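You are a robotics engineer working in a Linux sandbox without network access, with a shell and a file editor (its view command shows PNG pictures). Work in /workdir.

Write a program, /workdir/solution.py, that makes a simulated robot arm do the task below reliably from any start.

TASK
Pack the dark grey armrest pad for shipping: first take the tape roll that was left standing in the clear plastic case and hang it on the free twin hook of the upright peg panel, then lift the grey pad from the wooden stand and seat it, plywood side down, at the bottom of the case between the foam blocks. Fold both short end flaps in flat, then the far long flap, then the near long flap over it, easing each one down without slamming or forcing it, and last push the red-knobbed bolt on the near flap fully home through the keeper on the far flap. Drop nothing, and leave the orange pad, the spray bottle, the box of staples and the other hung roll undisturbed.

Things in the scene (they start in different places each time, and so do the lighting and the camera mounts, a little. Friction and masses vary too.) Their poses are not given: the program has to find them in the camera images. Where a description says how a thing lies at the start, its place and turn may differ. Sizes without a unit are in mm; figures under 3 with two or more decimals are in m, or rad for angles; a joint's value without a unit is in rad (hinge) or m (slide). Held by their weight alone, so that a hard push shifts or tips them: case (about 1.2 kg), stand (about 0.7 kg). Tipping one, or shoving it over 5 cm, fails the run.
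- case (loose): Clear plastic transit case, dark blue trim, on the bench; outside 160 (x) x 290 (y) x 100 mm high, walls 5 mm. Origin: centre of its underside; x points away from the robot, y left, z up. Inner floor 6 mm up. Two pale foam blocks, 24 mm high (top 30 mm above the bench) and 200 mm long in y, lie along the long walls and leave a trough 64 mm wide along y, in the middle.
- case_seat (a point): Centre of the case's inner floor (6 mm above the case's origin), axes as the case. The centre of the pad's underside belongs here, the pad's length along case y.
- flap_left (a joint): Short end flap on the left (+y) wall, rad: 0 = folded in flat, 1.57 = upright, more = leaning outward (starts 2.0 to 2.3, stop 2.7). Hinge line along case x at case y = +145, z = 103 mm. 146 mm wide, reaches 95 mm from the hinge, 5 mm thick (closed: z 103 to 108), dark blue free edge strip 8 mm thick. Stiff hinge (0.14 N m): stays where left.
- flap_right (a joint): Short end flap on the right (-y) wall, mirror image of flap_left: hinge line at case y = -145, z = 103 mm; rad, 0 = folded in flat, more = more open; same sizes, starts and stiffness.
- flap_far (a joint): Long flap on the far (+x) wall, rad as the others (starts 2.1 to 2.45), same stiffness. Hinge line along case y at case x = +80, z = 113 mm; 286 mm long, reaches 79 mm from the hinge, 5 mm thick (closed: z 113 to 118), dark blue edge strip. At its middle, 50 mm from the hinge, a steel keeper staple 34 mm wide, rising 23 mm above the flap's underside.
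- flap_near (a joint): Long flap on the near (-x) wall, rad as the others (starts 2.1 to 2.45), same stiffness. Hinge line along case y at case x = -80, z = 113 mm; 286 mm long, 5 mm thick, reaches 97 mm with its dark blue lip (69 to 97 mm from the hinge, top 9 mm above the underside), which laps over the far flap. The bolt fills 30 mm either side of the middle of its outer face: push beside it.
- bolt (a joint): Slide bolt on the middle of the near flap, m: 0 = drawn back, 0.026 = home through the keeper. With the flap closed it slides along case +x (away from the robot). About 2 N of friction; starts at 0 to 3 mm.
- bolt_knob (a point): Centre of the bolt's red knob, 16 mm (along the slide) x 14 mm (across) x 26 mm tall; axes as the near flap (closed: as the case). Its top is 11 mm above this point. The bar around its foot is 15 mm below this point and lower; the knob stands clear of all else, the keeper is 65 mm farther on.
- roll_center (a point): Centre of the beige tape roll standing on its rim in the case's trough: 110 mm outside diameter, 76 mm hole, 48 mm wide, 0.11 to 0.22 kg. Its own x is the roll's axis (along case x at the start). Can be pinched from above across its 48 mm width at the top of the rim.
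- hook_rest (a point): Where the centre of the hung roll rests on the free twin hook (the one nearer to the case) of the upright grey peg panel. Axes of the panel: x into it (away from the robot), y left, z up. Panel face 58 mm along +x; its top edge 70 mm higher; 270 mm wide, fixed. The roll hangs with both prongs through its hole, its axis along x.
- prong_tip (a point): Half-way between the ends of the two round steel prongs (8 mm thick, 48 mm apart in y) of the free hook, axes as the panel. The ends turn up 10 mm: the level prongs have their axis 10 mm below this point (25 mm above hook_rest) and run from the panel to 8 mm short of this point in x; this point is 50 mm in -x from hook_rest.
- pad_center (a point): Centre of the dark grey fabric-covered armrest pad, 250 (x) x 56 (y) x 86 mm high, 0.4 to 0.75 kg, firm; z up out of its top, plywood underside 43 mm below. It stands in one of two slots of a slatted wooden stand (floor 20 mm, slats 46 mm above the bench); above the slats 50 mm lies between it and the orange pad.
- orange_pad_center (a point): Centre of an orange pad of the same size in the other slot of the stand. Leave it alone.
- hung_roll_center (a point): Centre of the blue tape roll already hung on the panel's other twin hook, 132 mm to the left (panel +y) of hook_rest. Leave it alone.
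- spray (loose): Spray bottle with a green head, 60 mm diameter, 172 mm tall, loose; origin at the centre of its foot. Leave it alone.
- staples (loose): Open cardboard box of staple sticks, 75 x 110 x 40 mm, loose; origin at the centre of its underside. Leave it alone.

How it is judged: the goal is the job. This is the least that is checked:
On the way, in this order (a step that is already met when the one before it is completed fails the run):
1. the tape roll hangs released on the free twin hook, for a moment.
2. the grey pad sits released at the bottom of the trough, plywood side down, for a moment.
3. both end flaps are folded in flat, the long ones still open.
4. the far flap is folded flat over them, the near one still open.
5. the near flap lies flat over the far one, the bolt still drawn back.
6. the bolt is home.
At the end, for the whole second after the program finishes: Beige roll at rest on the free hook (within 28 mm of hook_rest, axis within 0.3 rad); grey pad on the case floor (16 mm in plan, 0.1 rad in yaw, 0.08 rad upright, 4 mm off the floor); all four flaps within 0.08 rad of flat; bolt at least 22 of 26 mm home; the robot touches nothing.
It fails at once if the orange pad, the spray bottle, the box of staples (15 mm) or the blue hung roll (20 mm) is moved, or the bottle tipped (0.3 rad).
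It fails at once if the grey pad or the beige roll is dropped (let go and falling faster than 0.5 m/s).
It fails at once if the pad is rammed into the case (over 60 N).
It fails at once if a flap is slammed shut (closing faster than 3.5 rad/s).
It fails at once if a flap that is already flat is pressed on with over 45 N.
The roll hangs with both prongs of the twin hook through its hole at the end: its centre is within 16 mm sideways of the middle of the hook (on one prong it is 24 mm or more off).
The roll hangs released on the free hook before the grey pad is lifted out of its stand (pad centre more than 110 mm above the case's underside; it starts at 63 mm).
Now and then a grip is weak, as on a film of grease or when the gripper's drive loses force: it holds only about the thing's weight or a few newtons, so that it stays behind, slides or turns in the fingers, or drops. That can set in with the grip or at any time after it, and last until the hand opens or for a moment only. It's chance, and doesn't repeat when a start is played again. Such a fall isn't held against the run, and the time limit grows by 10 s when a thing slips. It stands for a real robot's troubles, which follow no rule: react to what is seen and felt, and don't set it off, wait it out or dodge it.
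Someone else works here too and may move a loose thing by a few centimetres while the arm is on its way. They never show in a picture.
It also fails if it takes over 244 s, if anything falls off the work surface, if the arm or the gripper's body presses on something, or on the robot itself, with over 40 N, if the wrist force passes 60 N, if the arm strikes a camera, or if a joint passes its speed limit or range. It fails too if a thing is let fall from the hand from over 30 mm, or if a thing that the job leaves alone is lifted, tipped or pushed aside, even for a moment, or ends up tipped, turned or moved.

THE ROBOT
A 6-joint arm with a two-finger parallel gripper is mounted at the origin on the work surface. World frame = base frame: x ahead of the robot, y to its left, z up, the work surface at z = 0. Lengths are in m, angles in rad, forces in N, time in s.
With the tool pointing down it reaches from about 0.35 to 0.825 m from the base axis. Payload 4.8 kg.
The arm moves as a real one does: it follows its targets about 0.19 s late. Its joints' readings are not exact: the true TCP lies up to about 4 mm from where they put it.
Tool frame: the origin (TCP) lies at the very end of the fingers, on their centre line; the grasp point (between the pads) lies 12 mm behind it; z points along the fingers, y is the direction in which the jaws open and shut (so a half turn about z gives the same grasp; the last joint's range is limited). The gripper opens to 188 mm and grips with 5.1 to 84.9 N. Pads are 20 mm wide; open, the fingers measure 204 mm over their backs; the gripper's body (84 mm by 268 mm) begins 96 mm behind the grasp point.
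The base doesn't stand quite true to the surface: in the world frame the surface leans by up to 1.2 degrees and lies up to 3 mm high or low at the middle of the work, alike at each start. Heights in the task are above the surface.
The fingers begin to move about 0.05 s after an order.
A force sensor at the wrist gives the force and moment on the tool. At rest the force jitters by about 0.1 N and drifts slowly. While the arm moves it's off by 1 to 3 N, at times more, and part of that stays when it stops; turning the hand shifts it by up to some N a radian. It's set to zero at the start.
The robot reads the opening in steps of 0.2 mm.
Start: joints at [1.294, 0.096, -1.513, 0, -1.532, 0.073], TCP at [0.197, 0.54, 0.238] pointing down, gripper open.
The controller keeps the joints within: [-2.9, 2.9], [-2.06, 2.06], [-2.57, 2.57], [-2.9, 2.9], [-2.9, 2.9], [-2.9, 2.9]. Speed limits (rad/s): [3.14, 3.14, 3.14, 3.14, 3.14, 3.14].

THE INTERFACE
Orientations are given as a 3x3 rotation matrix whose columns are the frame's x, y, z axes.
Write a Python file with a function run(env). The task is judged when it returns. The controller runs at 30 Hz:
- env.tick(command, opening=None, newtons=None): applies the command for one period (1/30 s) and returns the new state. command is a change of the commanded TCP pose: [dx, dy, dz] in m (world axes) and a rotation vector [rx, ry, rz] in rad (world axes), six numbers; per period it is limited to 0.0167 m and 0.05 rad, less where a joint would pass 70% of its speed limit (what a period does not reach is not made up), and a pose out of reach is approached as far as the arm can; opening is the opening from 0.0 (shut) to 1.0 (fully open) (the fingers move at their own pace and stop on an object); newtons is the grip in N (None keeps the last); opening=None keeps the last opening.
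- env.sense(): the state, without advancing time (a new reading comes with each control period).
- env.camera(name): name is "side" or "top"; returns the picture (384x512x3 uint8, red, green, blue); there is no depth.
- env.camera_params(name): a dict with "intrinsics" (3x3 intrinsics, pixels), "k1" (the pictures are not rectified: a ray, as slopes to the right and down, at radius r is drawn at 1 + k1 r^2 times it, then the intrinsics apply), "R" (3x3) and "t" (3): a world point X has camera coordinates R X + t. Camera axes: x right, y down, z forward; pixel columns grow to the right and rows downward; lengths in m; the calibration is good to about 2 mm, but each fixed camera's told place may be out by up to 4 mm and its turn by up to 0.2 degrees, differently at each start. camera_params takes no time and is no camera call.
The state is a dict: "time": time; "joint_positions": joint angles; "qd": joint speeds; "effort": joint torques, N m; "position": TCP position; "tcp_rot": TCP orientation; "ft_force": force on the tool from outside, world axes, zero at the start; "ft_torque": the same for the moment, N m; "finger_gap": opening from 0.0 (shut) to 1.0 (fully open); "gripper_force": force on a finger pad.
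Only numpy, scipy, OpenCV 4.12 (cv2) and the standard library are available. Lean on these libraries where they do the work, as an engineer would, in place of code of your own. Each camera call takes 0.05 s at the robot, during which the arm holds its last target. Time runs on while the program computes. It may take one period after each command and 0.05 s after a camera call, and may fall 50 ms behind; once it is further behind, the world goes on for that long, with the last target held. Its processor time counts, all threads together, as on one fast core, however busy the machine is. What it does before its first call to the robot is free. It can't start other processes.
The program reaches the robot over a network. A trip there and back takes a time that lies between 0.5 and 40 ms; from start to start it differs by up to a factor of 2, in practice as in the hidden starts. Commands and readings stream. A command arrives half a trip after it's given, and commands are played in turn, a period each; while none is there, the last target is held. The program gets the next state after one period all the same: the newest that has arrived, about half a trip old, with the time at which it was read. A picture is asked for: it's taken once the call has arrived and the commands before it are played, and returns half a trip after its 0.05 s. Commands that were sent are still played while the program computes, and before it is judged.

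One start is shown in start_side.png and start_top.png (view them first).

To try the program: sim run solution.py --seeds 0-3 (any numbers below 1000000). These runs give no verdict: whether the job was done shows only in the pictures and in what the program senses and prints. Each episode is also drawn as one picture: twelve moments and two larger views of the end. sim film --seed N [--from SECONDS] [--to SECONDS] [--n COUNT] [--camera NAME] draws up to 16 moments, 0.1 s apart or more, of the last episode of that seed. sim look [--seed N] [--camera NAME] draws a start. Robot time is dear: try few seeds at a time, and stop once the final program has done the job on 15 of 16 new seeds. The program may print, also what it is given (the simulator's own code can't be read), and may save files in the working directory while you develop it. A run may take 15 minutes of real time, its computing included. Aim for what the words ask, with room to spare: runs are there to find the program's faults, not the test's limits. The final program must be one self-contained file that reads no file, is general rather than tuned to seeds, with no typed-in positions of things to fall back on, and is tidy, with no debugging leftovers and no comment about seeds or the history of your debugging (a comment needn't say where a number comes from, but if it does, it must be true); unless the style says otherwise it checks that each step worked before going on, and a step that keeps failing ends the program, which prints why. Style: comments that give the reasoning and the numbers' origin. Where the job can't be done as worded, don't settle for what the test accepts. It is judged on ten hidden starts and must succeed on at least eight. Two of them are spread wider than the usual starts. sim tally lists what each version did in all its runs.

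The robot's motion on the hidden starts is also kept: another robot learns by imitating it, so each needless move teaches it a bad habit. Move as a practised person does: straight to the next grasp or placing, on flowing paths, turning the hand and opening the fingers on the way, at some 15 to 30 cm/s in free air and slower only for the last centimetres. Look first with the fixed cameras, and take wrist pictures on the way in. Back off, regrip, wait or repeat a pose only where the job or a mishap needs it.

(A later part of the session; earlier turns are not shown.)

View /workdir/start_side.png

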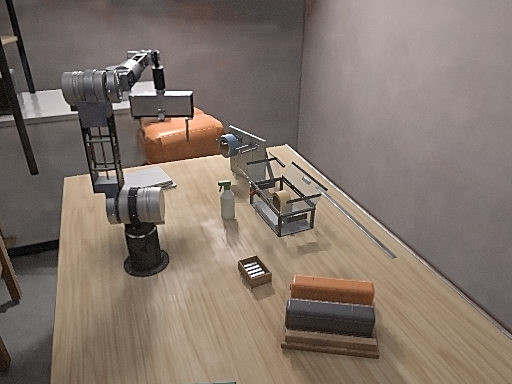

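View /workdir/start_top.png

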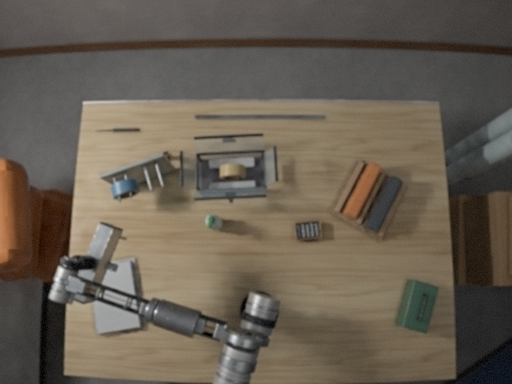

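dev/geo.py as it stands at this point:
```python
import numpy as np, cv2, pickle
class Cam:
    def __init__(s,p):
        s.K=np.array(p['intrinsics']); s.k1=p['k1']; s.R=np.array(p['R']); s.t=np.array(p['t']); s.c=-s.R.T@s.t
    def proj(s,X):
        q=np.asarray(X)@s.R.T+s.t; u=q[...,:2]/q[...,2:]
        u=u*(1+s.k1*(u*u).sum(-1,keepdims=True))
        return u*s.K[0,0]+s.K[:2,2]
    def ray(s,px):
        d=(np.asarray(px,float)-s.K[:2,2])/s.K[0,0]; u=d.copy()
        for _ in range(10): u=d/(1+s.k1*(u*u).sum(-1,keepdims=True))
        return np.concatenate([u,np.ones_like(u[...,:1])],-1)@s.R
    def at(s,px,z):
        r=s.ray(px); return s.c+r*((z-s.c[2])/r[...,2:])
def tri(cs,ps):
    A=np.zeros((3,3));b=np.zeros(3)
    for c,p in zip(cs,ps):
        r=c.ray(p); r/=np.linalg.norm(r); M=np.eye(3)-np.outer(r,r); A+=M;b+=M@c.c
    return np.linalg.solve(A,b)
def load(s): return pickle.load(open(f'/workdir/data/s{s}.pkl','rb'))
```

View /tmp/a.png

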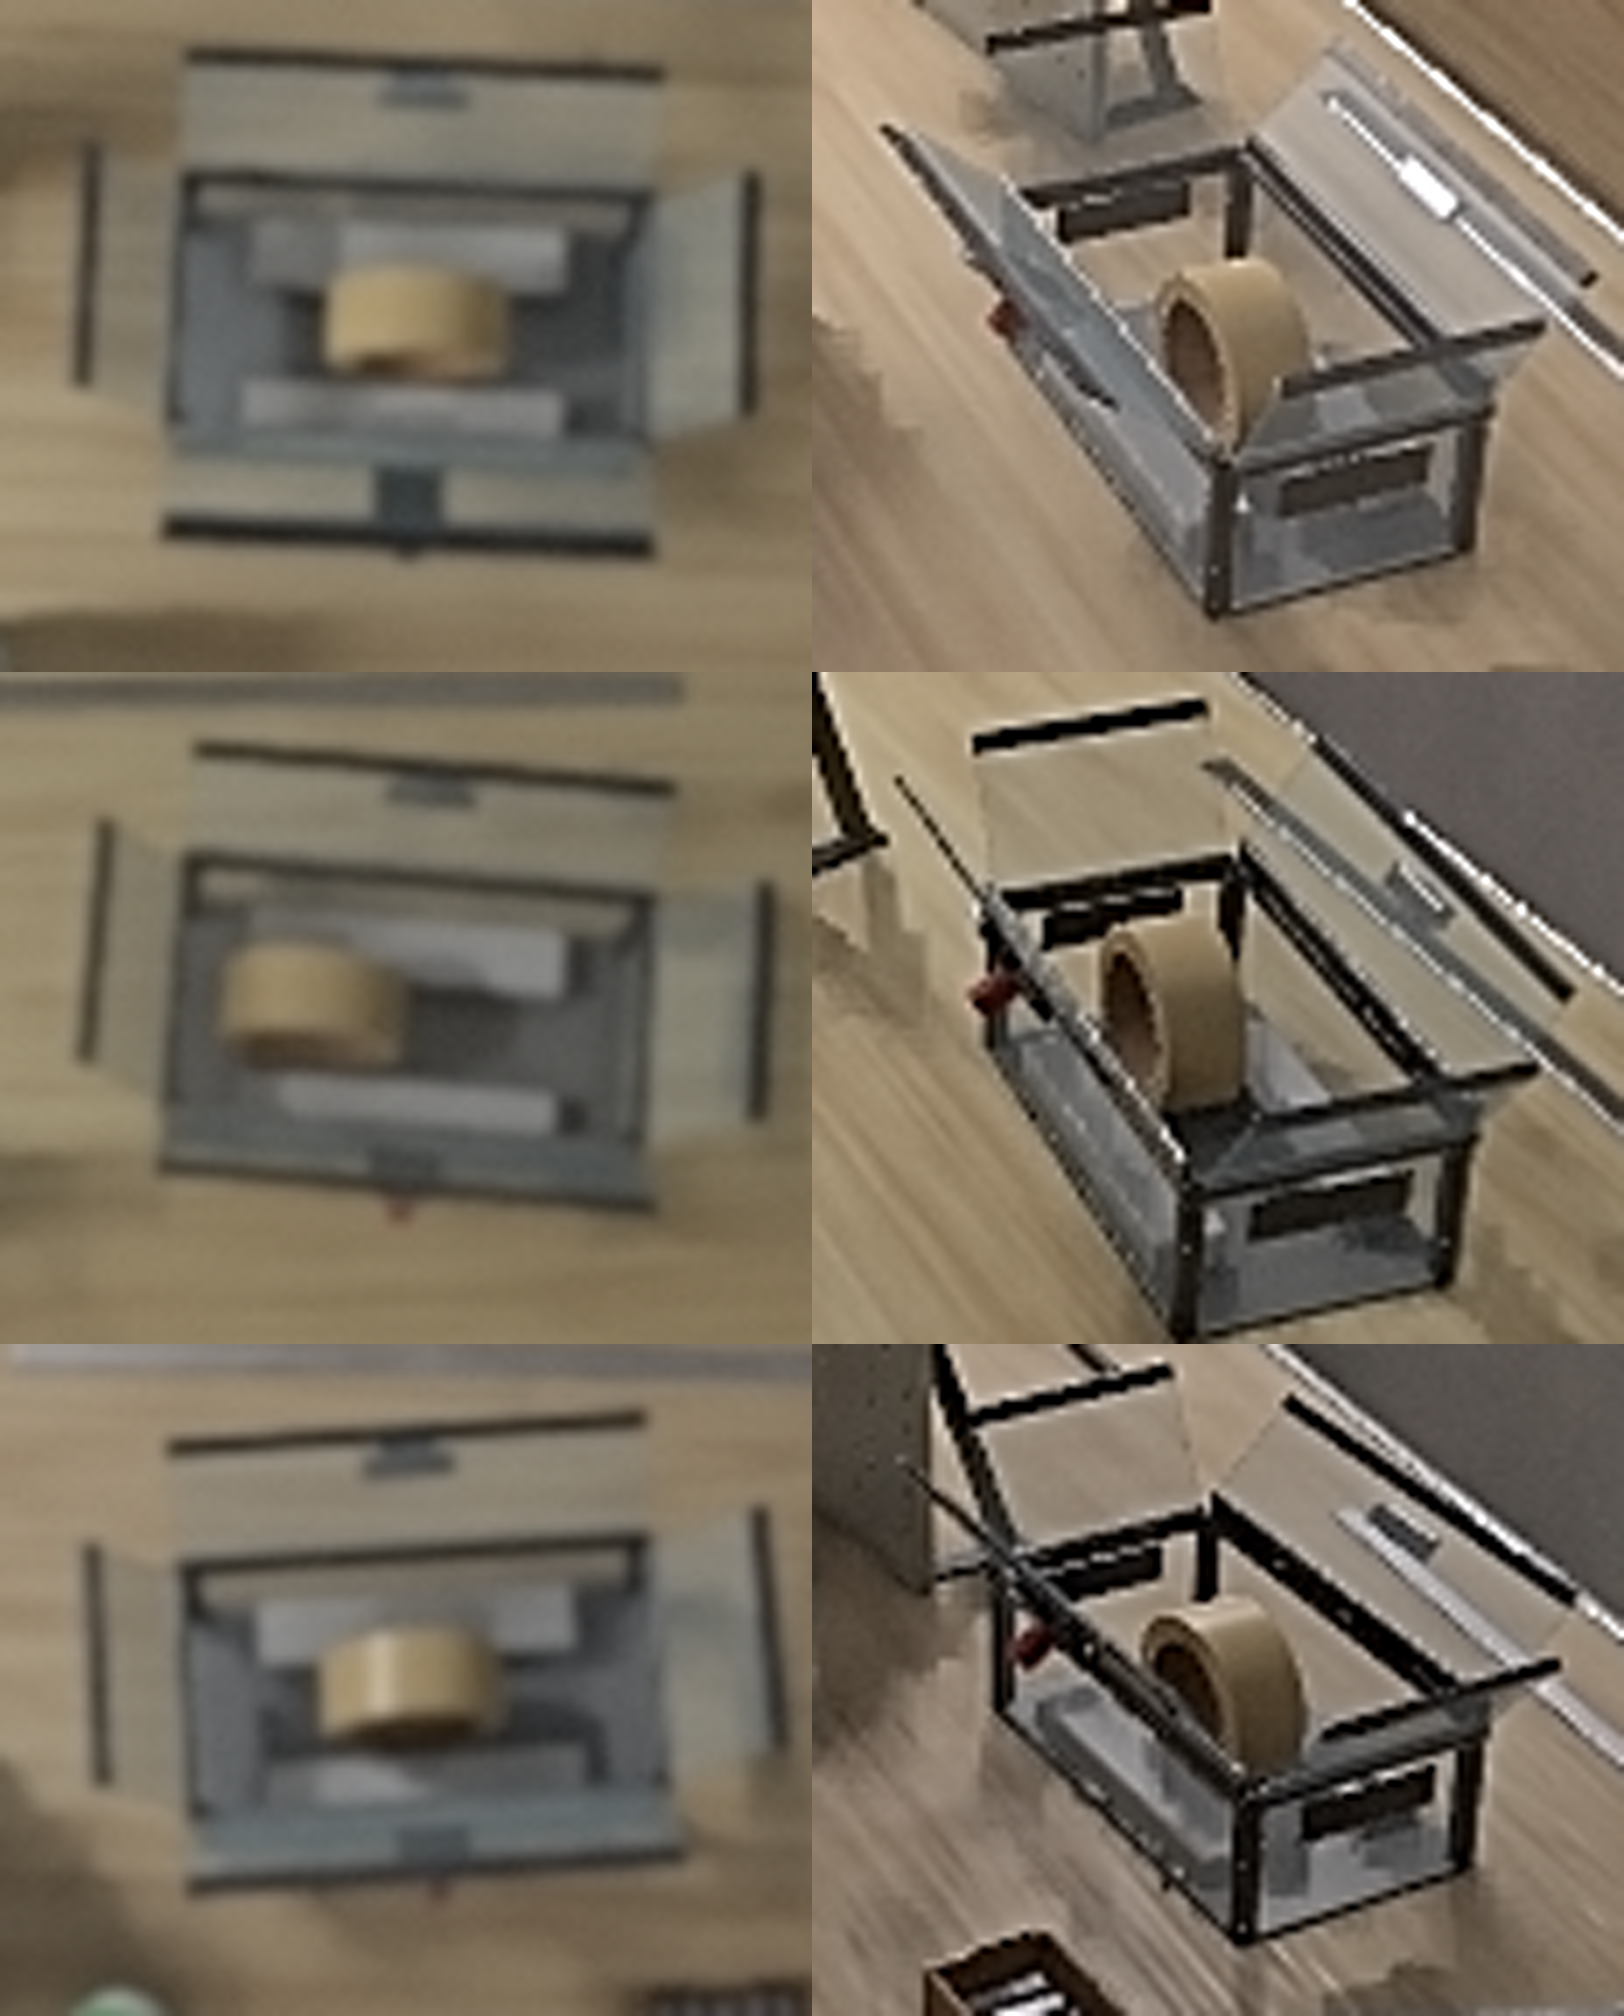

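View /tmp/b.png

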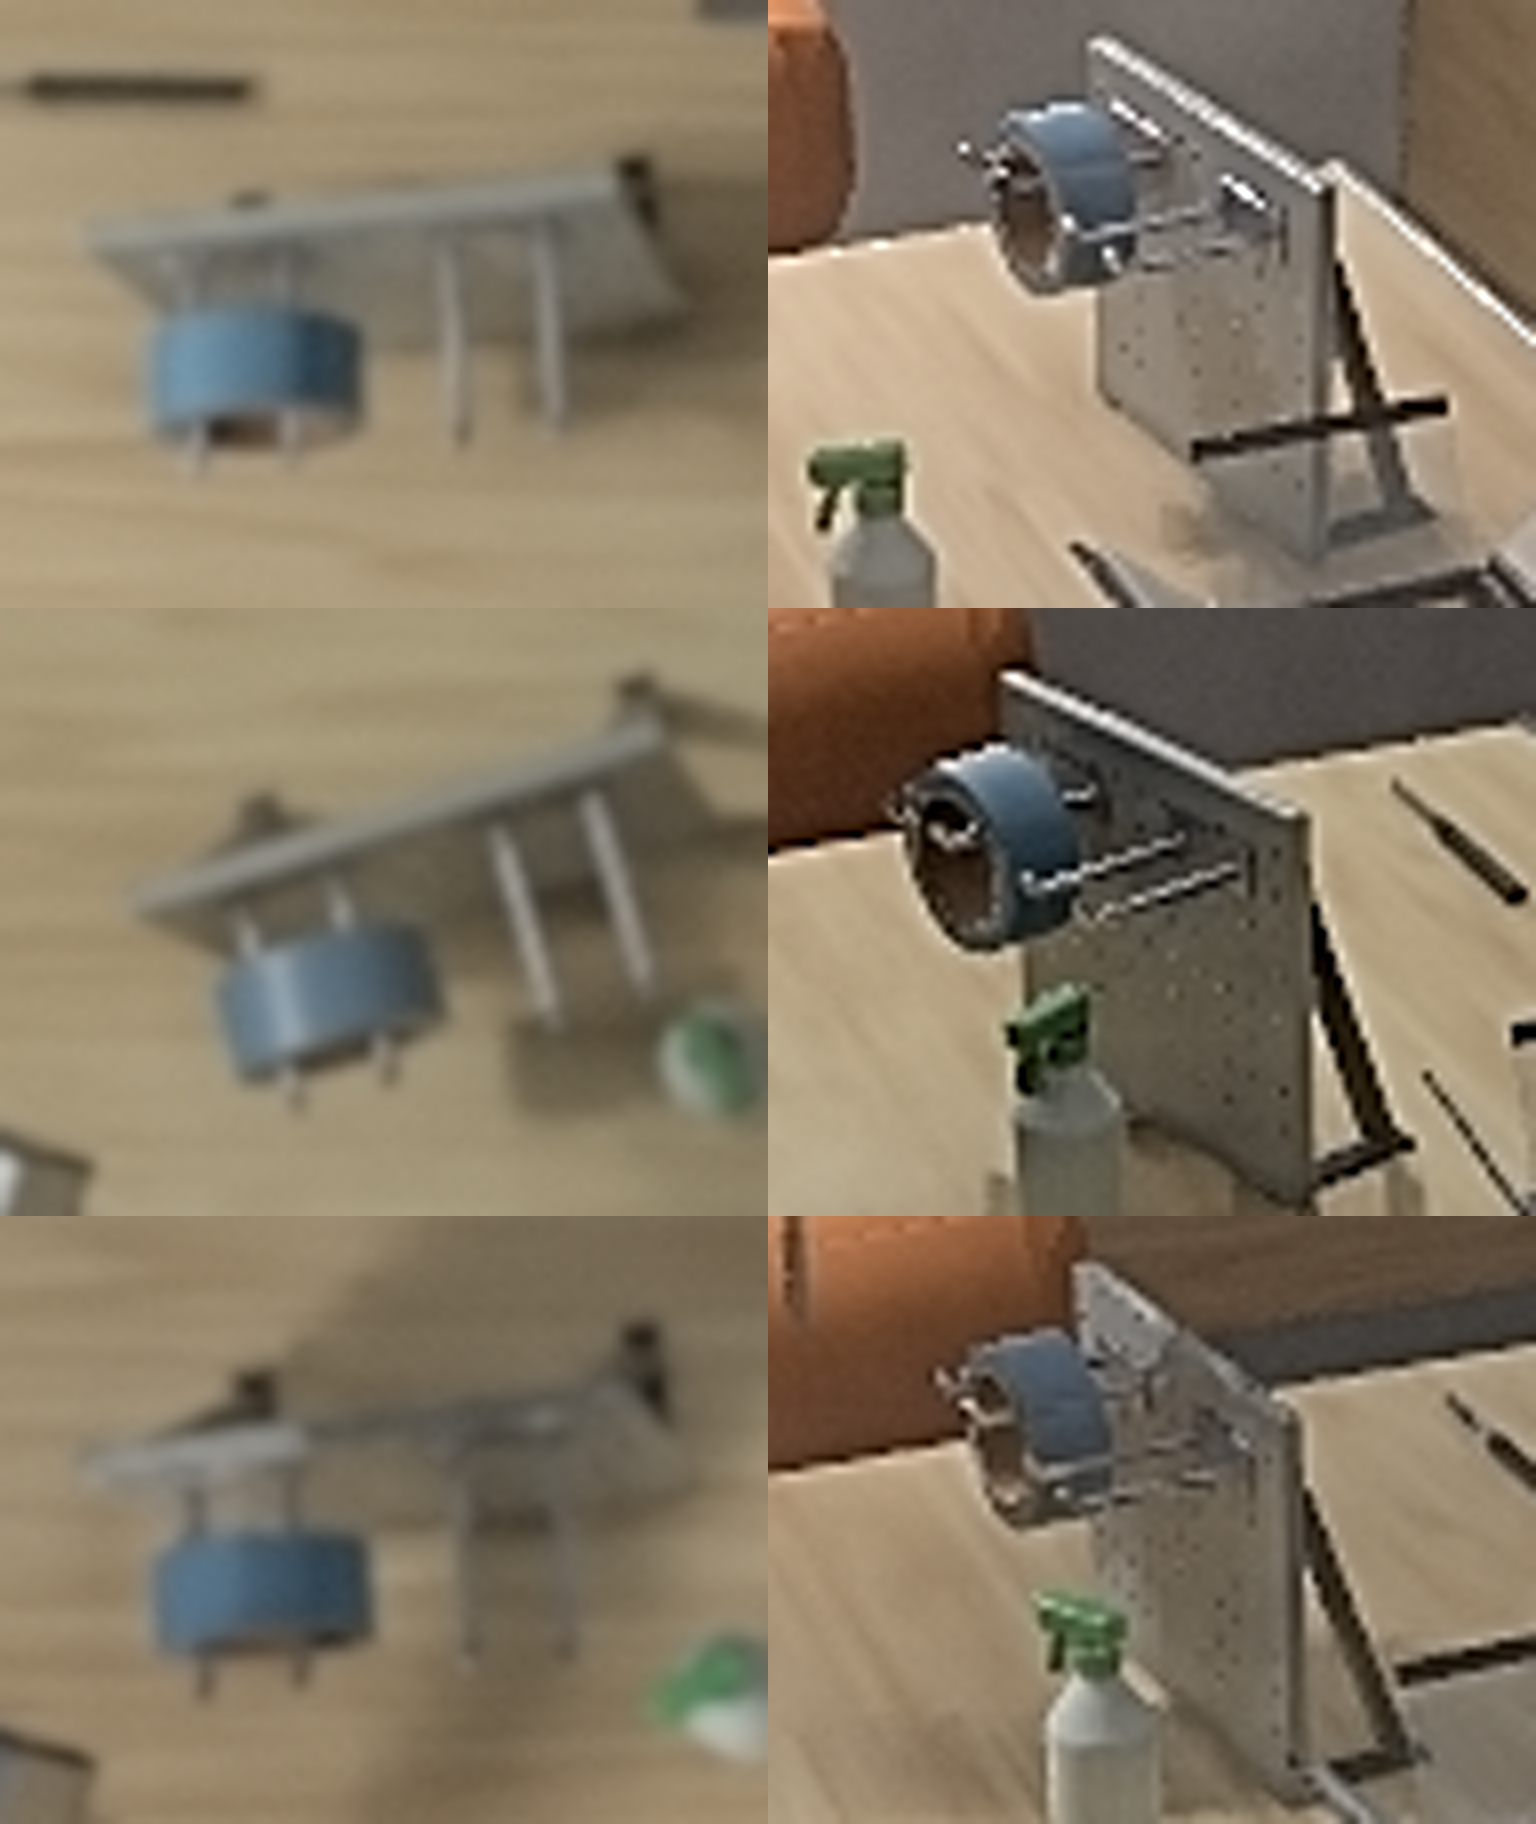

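```bash
cd /workdir; cat > dev/vis0.py <<'E'
import numpy as np, cv2
from collections import namedtuple
from scipy.spatial.transform import Rotation
from scipy.ndimage import gaussian_filter1d
MM=1e-3
def frame(pos=(0,0,0),rotvec=(0,0,0)):
    T=np.eye(4); T[:3,:3]=cv2.Rodrigues(np.array(rotvec,float))[0]; T[:3,3]=pos; return T
def apply(T,X): return np.asarray(X)@T[:3,:3].T+T[:3,3]
BENCH=np.eye(4)
class Camera:
    def __init__(s,name,p):
        s.name=name; K=np.array(p['intrinsics']); s.f=np.diag(K)[:2]; s.c=K[:2,2]; s.k1=p['k1']
        T=np.eye(4); T[:3,:3]=p['R']; T[:3,3]=p['t']; s.told=T@BENCH; s.T=s.told
    @property
    def eye(s): return -s.T[:3,:3].T@s.T[:3,3]
    def project(s,X,T=None):
        q=apply(s.T if T is None else T,X); u=q[...,:2]/q[...,2:]
        return u*(1+s.k1*(u*u).sum(-1,keepdims=True))*s.f+s.c
    def ray(s,px):
        K=np.array([[s.f[0],0,s.c[0]],[0,s.f[1],s.c[1]],[0,0,1]])
        u=cv2.undistortPoints(np.array([[px]],float),K,np.array([s.k1,0,0,0]))[0,0]
        d=np.r_[u,1]@s.T[:3,:3]; return d/np.linalg.norm(d)
    def at(s,px,z):
        d=s.ray(px); return s.eye+d*(z-s.eye[2])/d[2]
class View:
    def __init__(s,cam,img):
        s.cam=cam; s.img=img; r,g,b=cv2.split(img.astype(np.float32)); tot=r+g+b+30
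        s.ch=dict(light=np.log(tot),warm=3*(r-b)/tot,green=3*(g-np.maximum(r,b))/tot, lin=tot/np.median(tot[100:300,100:400]), rb=3*(r-b)/np.median(tot[100:300,100:400]))
        s.hidden=np.zeros(img.shape[:2],np.uint8)
def sample(im,px):
    px=np.asarray(px,np.float32); sh=px.shape[:-1]
    return cv2.remap(im,px.reshape(-1,sh[-1],2),None,cv2.INTER_LINEAR,borderMode=cv2.BORDER_REPLICATE).reshape(sh)
Mark=namedtuple('Mark','part a b channel kind name')
def line(part,a,b,channel,kind,name='',step=0.016):
    a,b=np.array(a)*MM,np.array(b)*MM; n=max(1,round(np.linalg.norm(b-a)/step))
    P=np.linspace(a,b,n+1); return Mark(part,P[:-1],P[1:],channel,kind,name)
def outline(part,cloud,T,cam,channel,kind,name='',keep=None,step=3.5):
    px=cam.project(apply(T,cloud)); i=cv2.convexHull(px.astype(np.float32),returnPoints=False)[:,0]; i=np.r_[i,i[0]]
    s=np.r_[0,np.cumsum(np.linalg.norm(np.diff(px[i],axis=0),axis=1))]
    u=np.linspace(0,s[-1],int(s[-1]/step)+1); P=np.stack([np.interp(u,s,c) for c in cloud[i].T],1)
    a,b=P[:-1],P[1:]; k=slice(None) if keep is None else keep((a+b)/2)
    return Mark(part,a[k],b[k],channel,kind,name)
H=0.5
def response(view,m,T,reach):
    a,b=view.cam.project(apply(T,m.a)),view.cam.project(apply(T,m.b)); t=b-a
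    n=np.stack([t[:,1],-t[:,0]],1)/(np.linalg.norm(t,axis=1,keepdims=True)+1e-9); mid=(a+b)/2
    s=np.arange(-reach-3.5,reach+3.51,H)
    g=mid[:,None,None]+t[:,None,None]*np.array([-1/3,0,1/3])[:,None,None]+n[:,None,None]*s[:,None]
    prof=sample(view.ch[m.channel],g).mean(1)
    if m.kind in('dark','bright'):
        r=gaussian_filter1d(prof,1.2/H,order=2,axis=1)*(1.2/H)**2*(1 if m.kind=='dark' else -1)*2
    else:
        r=gaussian_filter1d(prof,0.8/H,order=1,axis=1)*(0.8/H)*2.5
        r=np.abs(r) if m.kind=='edge' else r if m.kind=='rise' else -r
    return mid,n,s[6:-6],r[:,6:-6]
def locate(view,m,T,reach):
    mid,n,s,r=response(view,m,T,reach)
    c=r[:,1:-1]; peak=(c>=r[:,:-2])&(c>r[:,2:])
    sc=np.where(peak,c*np.exp(-0.5*(s[1:-1]/reach)**2),0); k=sc.argmax(1)+1; i=np.arange(len(k))
    y0,y1,y2=r[i,k-1],r[i,k],r[i,k+1]
    off=s[k]+H*0.5*np.clip((y0-y2)/(y0-2*y1+y2-1e-9),-1,1)
    seen=sample(view.hidden,mid[None])[0]==0
    w=np.clip((np.where(sc.max(1)>0,y1,0)-0.03)/0.12,0,1)*seen
    return mid+n*off[:,None],n,w,off,seen
def fit(parts,marks,p0,sd,views,reaches,dbg=None,prior=None):
    p=np.array(p0,float); sd=np.array(sd,float); prior=p.copy() if prior is None else np.array(prior)
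    for reach in reaches:
        Ts=parts(p); dTs=np.array([parts(p+1e-4*e) for e in np.eye(len(p))])
        J,r,W=[],[],[]; rec=[]
        for v in views:
            for m in marks(Ts,v.cam):
                if not len(m.a): continue
                px,n,w,off,seen=locate(v,m,Ts[m.part],reach); c=(m.a+m.b)/2
                X=np.einsum('kij,nj->kni',dTs[:,m.part,:3,:3],c)+dTs[:,None,m.part,:3,3]
                J.append((((v.cam.project(X)-v.cam.project(apply(Ts[m.part],c)))*n).sum(-1)/1e-4).T); r.append(off); W.append(w)
                rec.append((v,m,px,n,w,off,Ts[m.part]))
        J,r,W=np.vstack(J),np.concatenate(r),np.concatenate(W); d=np.zeros(len(p))
        for c in np.geomspace(reach,max(0.4,reach/5),6):
            w=W/(1+((r-J@d)/c)**2)**2
            A=J.T@(J*w[:,None])+np.diag(sd**-2); d=np.linalg.solve(A,J.T@(w*r)+(prior-p)/sd**2)
        p+=d
    if dbg is not None: dbg[:]=rec
    return p,float(np.mean(W*(np.abs(r-J@d)<0.8))),np.linalg.inv(A)
def draw(rec,view,Z=7,pad=8,size=None):
    R=[x for x in rec if x[0] is view]; allp=np.vstack([x[2] for x in R]); c=((allp.min(0)+allp.max(0))/2).astype(int)
    w,h=size or (allp.max(0)-allp.min(0)+2*pad).astype(int); lo=c-[w//2,h//2]
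    im=cv2.warpAffine(np.ascontiguousarray(view.img[:,:,::-1]),np.array([[Z,0,-lo[0]*Z],[0,Z,-lo[1]*Z]],float),(w*Z,h*Z),flags=cv2.INTER_CUBIC)
    f=lambda q:tuple(((q-lo)*Z).round().astype(int).tolist())
    for v,m,px,n,w,off,T in R:
        for a,b,q,ww in zip(v.cam.project(apply(T,m.a)),v.cam.project(apply(T,m.b)),px,w):
            cv2.line(im,f(a),f(b),(0,255,0),1,cv2.LINE_AA)
            if ww>0: cv2.circle(im,f(q),2,(0,0,255) if ww>0.5 else (255,0,255),-1)
    return im
def plan(view,im,z,lo=(0.1,-0.8),hi=(0.95,0.8),cell=0.004):
    x,y=np.arange(lo[0],hi[0],cell),np.arange(lo[1],hi[1],cell)
    G=np.stack(np.broadcast_arrays(x[:,None],y[None],z),-1); return sample(im,view.cam.project(G)),x,y
def search(view,im,z,boxes,yaws,lo=(0.1,-0.8),hi=(0.95,0.8),cell=0.004):
    M,x,y=plan(view,im,z,lo,hi,cell); B=np.array(boxes,float); n=int(np.hypot(np.abs(B[:,0])+B[:,2],np.abs(B[:,1])+B[:,3]).max()*MM/cell)+1
    gx,gy=np.mgrid[-n:n+1,-n:n+1]*cell/MM; best=(-np.inf,)
    for yaw in yaws:
        u,v=gx*np.cos(yaw)+gy*np.sin(yaw),gy*np.cos(yaw)-gx*np.sin(yaw); K=0
        for cx,cy,hx,hy,w in boxes:
            k=(np.abs(u-cx)<=hx)&(np.abs(v-cy)<=hy); K=K+k*(w/k.sum())
        _,sc,_,(j,i)=cv2.minMaxLoc(cv2.filter2D(M,-1,K.astype(np.float32),borderType=cv2.BORDER_REPLICATE))
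        best=max(best,(sc,x[i],y[j],yaw))
    return best
def box_cloud(half,r):
    d=np.array([[np.cos(a)*np.cos(b),np.sin(a)*np.cos(b),np.sin(b)] for a in np.linspace(0,np.pi/2,4) for b in np.linspace(0,np.pi/2,4)])
    c=np.array(half)-r+r*d; return np.vstack([c*[i,j,k] for i in(1,-1) for j in(1,-1) for k in(1,-1)])*MM
def roll_cloud(r=55,h=24):
    a=np.linspace(0,2*np.pi,36,endpoint=False); return np.vstack([np.c_[np.full(36,x),r*np.cos(a),r*np.sin(a)] for x in(-h,h)])*MM
E
cat > dev/t_case.py <<'E'
import sys,time; sys.path.insert(0,'dev')
from vis0 import *; from geo import load
np.set_printoptions(suppress=True,linewidth=170,precision=3)
FL=[(145,103,-np.pi/2),(145,103,np.pi/2),(80,113,np.pi),(80,113,0)] # left right far near: flap x runs from hinge to free edge
def parts(p):
    T=frame(p[:3],(0,0,p[3])); return np.array([T]+[T@frame(rotvec=(0,0,h))@frame((-d*MM,0,z*MM),(0,-a,0)) for (d,z,h),a in zip(FL,p[4:8])])
def marks(Ts,cam):
    M=[line(1,(90,-68,4),(90,68,4),'light','dark','sl'),line(2,(90,-68,4),(90,68,4),'light','dark','sr'),line(3,(74,-138,4),(74,138,4),'light','dark','sf'),line(4,(83,-138,6),(83,138,6),'light','dark','sn'),
       line(0,(78,-130,104),(78,130,104),'light','dark','rf'),line(0,(-65,143,97),(65,143,97),'light','dark','rl'),line(0,(-65,-143,97),(65,-143,97),'light','dark','rr')]
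    if cam.name=='side':
        M+=[line(0,(x,y,z),(x,y,85),'light','dark','p%d%d'%(x>0,y>0)) for x,y,z in((-76,-141,8),(76,-141,8),(76,141,40))]
    else:
        M+=[line(0,(-32,-90,30),(-32,90,30),'light','edge','fn')]
    return M
def views(s):
    d=load(s); return [View(Camera(n,d[n+'_p']),d[n][0]) for n in('top','side')]
def find_case(vs,dbg=None,zs=0.02):
    v=vs[0]; L=v.ch['light']; thin=np.minimum(cv2.morphologyEx(L,cv2.MORPH_BLACKHAT,np.ones((7,7))),0.5)
    grey=np.clip(1-v.ch['warm']/np.median(v.ch['warm'][120:280,100:400]),0,1)
    sc,x,y,yaw=search(v,thin,0.1,[(79,0,5,140,2),(0,143,75,5,1),(0,-143,75,5,1),(125,0,18,140,0.5)],np.arange(-0.4,0.41,0.04),(0.3,-0.4),(0.95,0.4))
    p=[x,y,0,yaw,2.15,2.15,2.27,2.27]
    return fit(parts,marks,p,[.02,.02,zs,.1,.2,.2,.2,.2],vs,(5,4,2.5,1.5),dbg),sc
if __name__=='__main__':
  ims=[];P=[]
  for s in range(24):
    vs=views(s); rec=[]; t=time.time(); (p,q,C),sc=find_case(vs,rec); print(s,p,round(q,2),round(sc,2),round(time.time()-t,3)); P.append(p)
    ims.append(np.hstack([draw(rec,v,4,size=(115,100)) for v in vs]))
  cv2.imwrite('/tmp/a.png',np.vstack([np.hstack(ims[i:i+2]) for i in range(0,8,2)]))
E
python3 dev/t_case.py
```

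View /tmp/a.png

```text
0 [ 0.675  0.067 -0.007 -0.116  2.259  2.25   2.242  2.37 ] 0.32 1.16 0.088
1 [ 0.558  0.15  -0.006  0.107  2.334  2.165  2.1    2.315] 0.55 1.26 0.078
2 [ 0.355 -0.059  0.028 -0.078  2.139  2.179  2.205  2.269] 0.17 1.17 0.079
3 [ 0.399 -0.003 -0.007  0.081  2.15   2.096  2.175  2.105] 0.2 1.16 0.078
4 [ 0.586  0.025 -0.004  0.092  2.151  2.083  2.254  2.199] 0.5 1.13 0.078
5 [ 0.579 -0.004 -0.002 -0.12   2.166  1.939  2.246  2.276] 0.53 1.19 0.079
6 [ 0.618 -0.147 -0.    -0.026  2.088  2.216  2.274  2.311] 0.3 1.05 0.084
7 [ 0.65   0.063 -0.008 -0.065  2.252  2.041  2.485  2.065] 0.32 1.13 0.08
8 [ 0.675 -0.11   0.007 -0.004  2.111  2.201  2.221  2.142] 0.28 1.09 0.078
9 [ 0.368 -0.117  0.002  0.017  2.14   2.212  2.177  2.067] 0.21 1.19 0.08
10 [ 0.615 -0.064 -0.03   0.021  2.151  1.972  2.269  2.474] 0.27 1.14 0.081
11 [ 0.528 -0.173  0.013 -0.113  2.298  2.17   2.139  2.067] 0.53 1.13 0.078
12 [ 0.584  0.018 -0.021 -0.076  1.983  1.989  2.296  2.274] 0.54 1.21 0.076
13 [ 0.718  0.018 -0.006 -0.06   2.096  1.982  2.27   2.2  ] 0.33 1.08 0.076
14 [ 0.624 -0.044 -0.007  0.089  2.31   1.967  2.353  2.164] 0.5 1.17 0.08
15 [ 0.65  -0.087  0.017 -0.188  1.91   2.351  2.253  2.252] 0.2 1.08 0.081
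16 [ 0.541 -0.059 -0.002 -0.037  2.147  2.05   2.285  2.237] 0.52 1.17 0.078
17 [ 0.654  0.019 -0.007 -0.032  2.085  2.153  2.587  2.087] 0.45 0.99 0.076
18 [ 0.696 -0.042 -0.    -0.098  1.977  2.016  1.92   2.17 ] 0.36 1.21 0.081
19 [ 0.634  0.014 -0.004 -0.107  2.228  2.221  2.266  2.247] 0.33 1.12 0.078
20 [ 0.628 -0.124  0.009 -0.001  2.267  2.087  2.261  2.419] 0.3 1.16 0.08
21 [ 0.709 -0.058 -0.021 -0.104  2.142  2.012  2.117  2.155] 0.29 1.18 0.08
22 [ 0.627 -0.051  0.007  0.031  2.15   2.244  2.294  2.077] 0.31 1.18 0.079
23 [ 0.636 -0.107 -0.02  -0.09   2.311  1.849  2.288  2.346] 0.52 1.15 0.079
```

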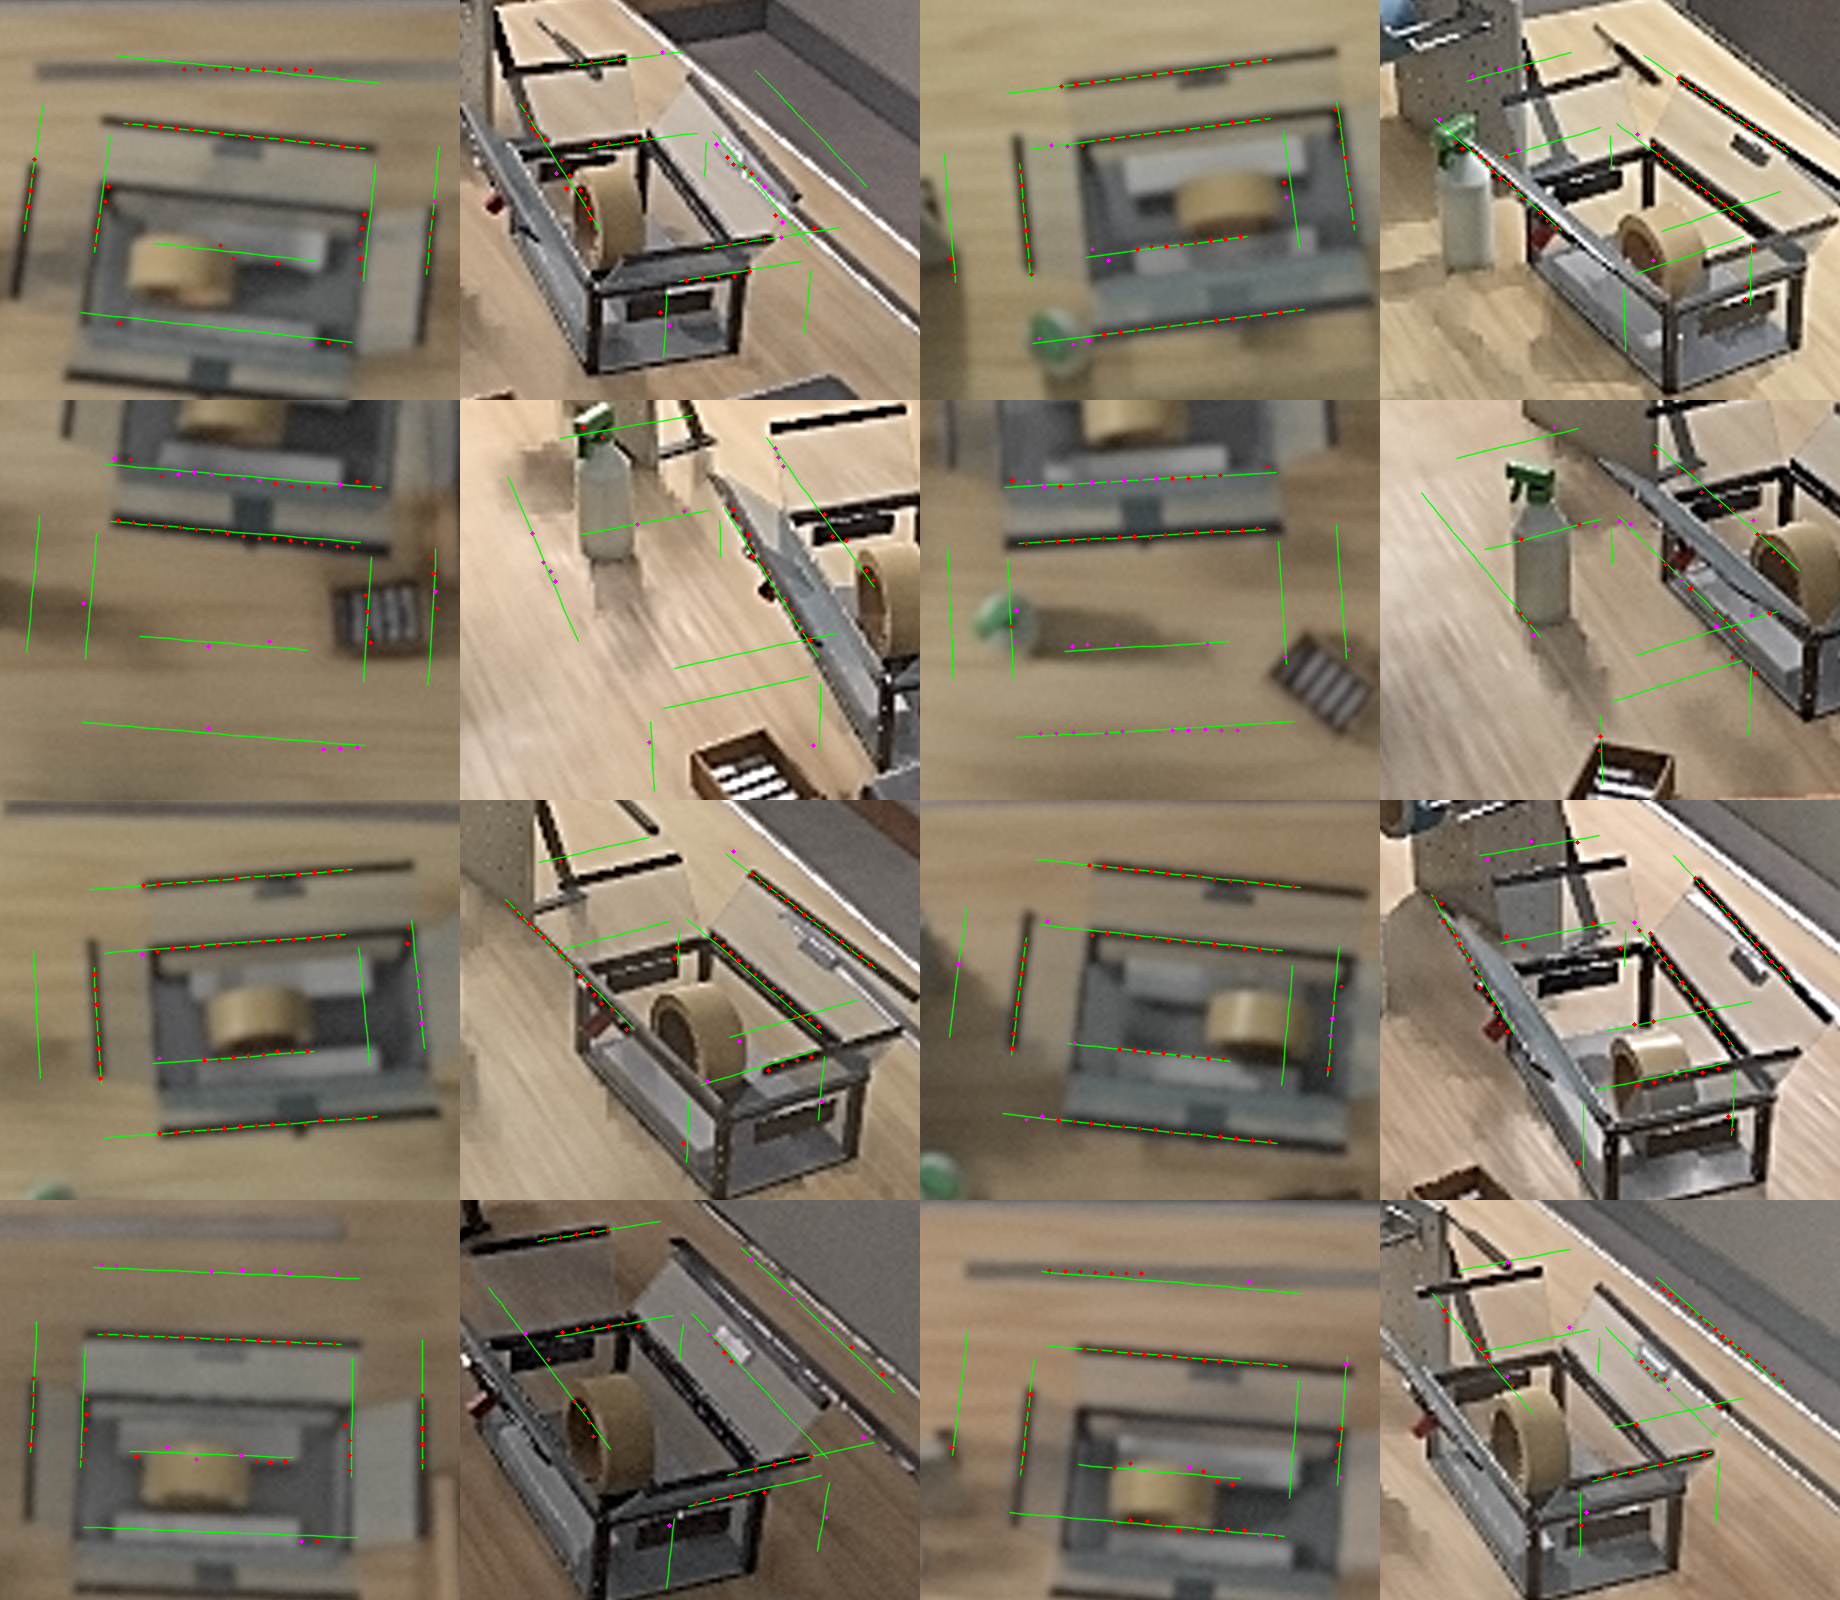

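```bash
cd /workdir; cat >> dev/vis0.py <<'E'
def search(layers,yaws,lo=(0.1,-0.8),hi=(0.95,0.8),cell=0.005):
    r=max(np.hypot(abs(b[0])+b[2],abs(b[1])+b[3]) for l in layers for b in l[3])*MM; n=int(r/cell)+1
    x,y=(np.arange(lo[i]-n*cell,hi[i]+(n+1)*cell,cell) for i in(0,1))
    maps=[sample(im,v.cam.project(np.stack(np.broadcast_arrays(x[:,None],y[None],z*MM),-1))) for v,im,z,_ in layers]
    gx,gy=np.mgrid[-n:n+1,-n:n+1].astype(np.float32)*cell/MM; best=(-np.inf,)
    for yaw in yaws:
        u,v=gx*np.cos(yaw)+gy*np.sin(yaw),gy*np.cos(yaw)-gx*np.sin(yaw); S=0
        for M,l in zip(maps,layers):
            K=0
            for cx,cy,hx,hy,w in l[3]:
                k=(np.abs(u-cx)<=hx)&(np.abs(v-cy)<=hy); K=K+k*(w/k.sum())
            S=S+cv2.matchTemplate(M,K.astype(np.float32),cv2.TM_CCORR)
        _,sc,_,(j,i)=cv2.minMaxLoc(S)
        best=max(best,(sc,x[i+n],y[j+n],yaw))
    return best
E
python3 - <<'E'
s=open('/workdir/dev/t_case.py').read()
a=s.index("    sc,x,y,yaw=search"); b=s.index("    p=[x,y")
s=s[:a]+"    sc,x,y,yaw=search([(v,thin,100,[(79,0,5,140,1),(0,143,75,5,.5),(0,-143,75,5,.5)]),(v,grey,10,[(0,0,78,143,2.5),(0,0,108,173,-1.5)])],np.arange(-0.4,0.41,0.05),(0.35,-0.3),(0.85,0.3))\n"+s[b:]
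open('/workdir/dev/t_case.py','w').write(s)
E
python3 dev/t_case.py
```

View /tmp/a.png

```text
0 [ 0.598  0.009 -0.014 -0.113  2.168  2.051  2.243  2.297] 0.53 1.38 0.058
1 [ 0.566  0.077 -0.007  0.108  2.275  2.135  2.097  2.315] 0.84 1.4 0.045
2 [ 0.559 -0.267 -0.008 -0.046  2.15   1.973  2.229  2.427] 0.3 1.46 0.049
3 [ 0.615  0.013 -0.007  0.085  2.061  2.111  2.429  2.433] 0.89 1.34 0.045
4 [ 0.591 -0.036 -0.003  0.09   2.157  2.079  2.26   2.193] 0.84 1.44 0.043
5 [ 0.579 -0.004 -0.002 -0.12   2.163  1.94   2.246  2.275] 0.53 1.39 0.046
6 [ 0.618 -0.147 -0.    -0.026  2.087  2.216  2.274  2.46 ] 0.32 1.3 0.051
7 [ 0.575 -0.056 -0.01  -0.058  2.237  1.952  2.151  2.189] 0.53 1.39 0.047
8 [ 0.681 -0.051 -0.009 -0.013  2.11   2.052  2.197  2.181] 0.32 1.31 0.046
9 [ 0.567 -0.113 -0.002  0.023  2.074  2.165  2.549  2.169] 0.61 1.31 0.046
10 [ 0.546 -0.116  0.001  0.032  2.042  2.156  2.108  2.306] 0.89 1.28 0.046
11 [ 0.529 -0.174  0.011 -0.111  2.314  2.25   2.141  2.07 ] 0.51 1.46 0.05
12 [ 0.574  0.07  -0.004 -0.076  2.246  2.014  2.564  2.117] 0.7 1.45 0.045
13 [ 0.639 -0.03  -0.017 -0.054  2.025  2.03   2.452  2.35 ] 0.57 1.39 0.045
14 [ 0.618  0.026 -0.008  0.087  2.036  2.22   2.349  2.157] 0.9 1.39 0.045
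15 [ 0.586 -0.028 -0.009 -0.107  2.046  1.99   2.21   2.267] 0.88 1.23 0.044
16 [ 0.541 -0.059 -0.002 -0.036  2.146  2.049  2.285  2.237] 0.52 1.4 0.044
17 [ 0.654  0.019 -0.007 -0.031  2.084  2.154  2.59   2.087] 0.46 1.22 0.057
18 [ 0.621 -0.035  0.    -0.098  1.98   2.013  2.322  2.124] 0.87 1.48 0.043
19 [ 0.565  0.022 -0.004 -0.101  2.226  2.226  2.22   2.137] 0.9 1.35 0.043
20 [ 0.566 -0.004 -0.007  0.006  2.149  1.941  2.164  2.288] 0.53 1.38 0.043
21 [ 0.625 -0.176 -0.019 -0.102  2.366  1.863  2.21   2.116] 0.54 1.37 0.045
22 [ 0.558 -0.161  0.007  0.019  2.175  2.175  2.259  2.338] 0.48 1.46 0.044
23 [ 0.636 -0.107 -0.02  -0.091  2.311  1.849  2.288  2.346] 0.52 1.4 0.049
```

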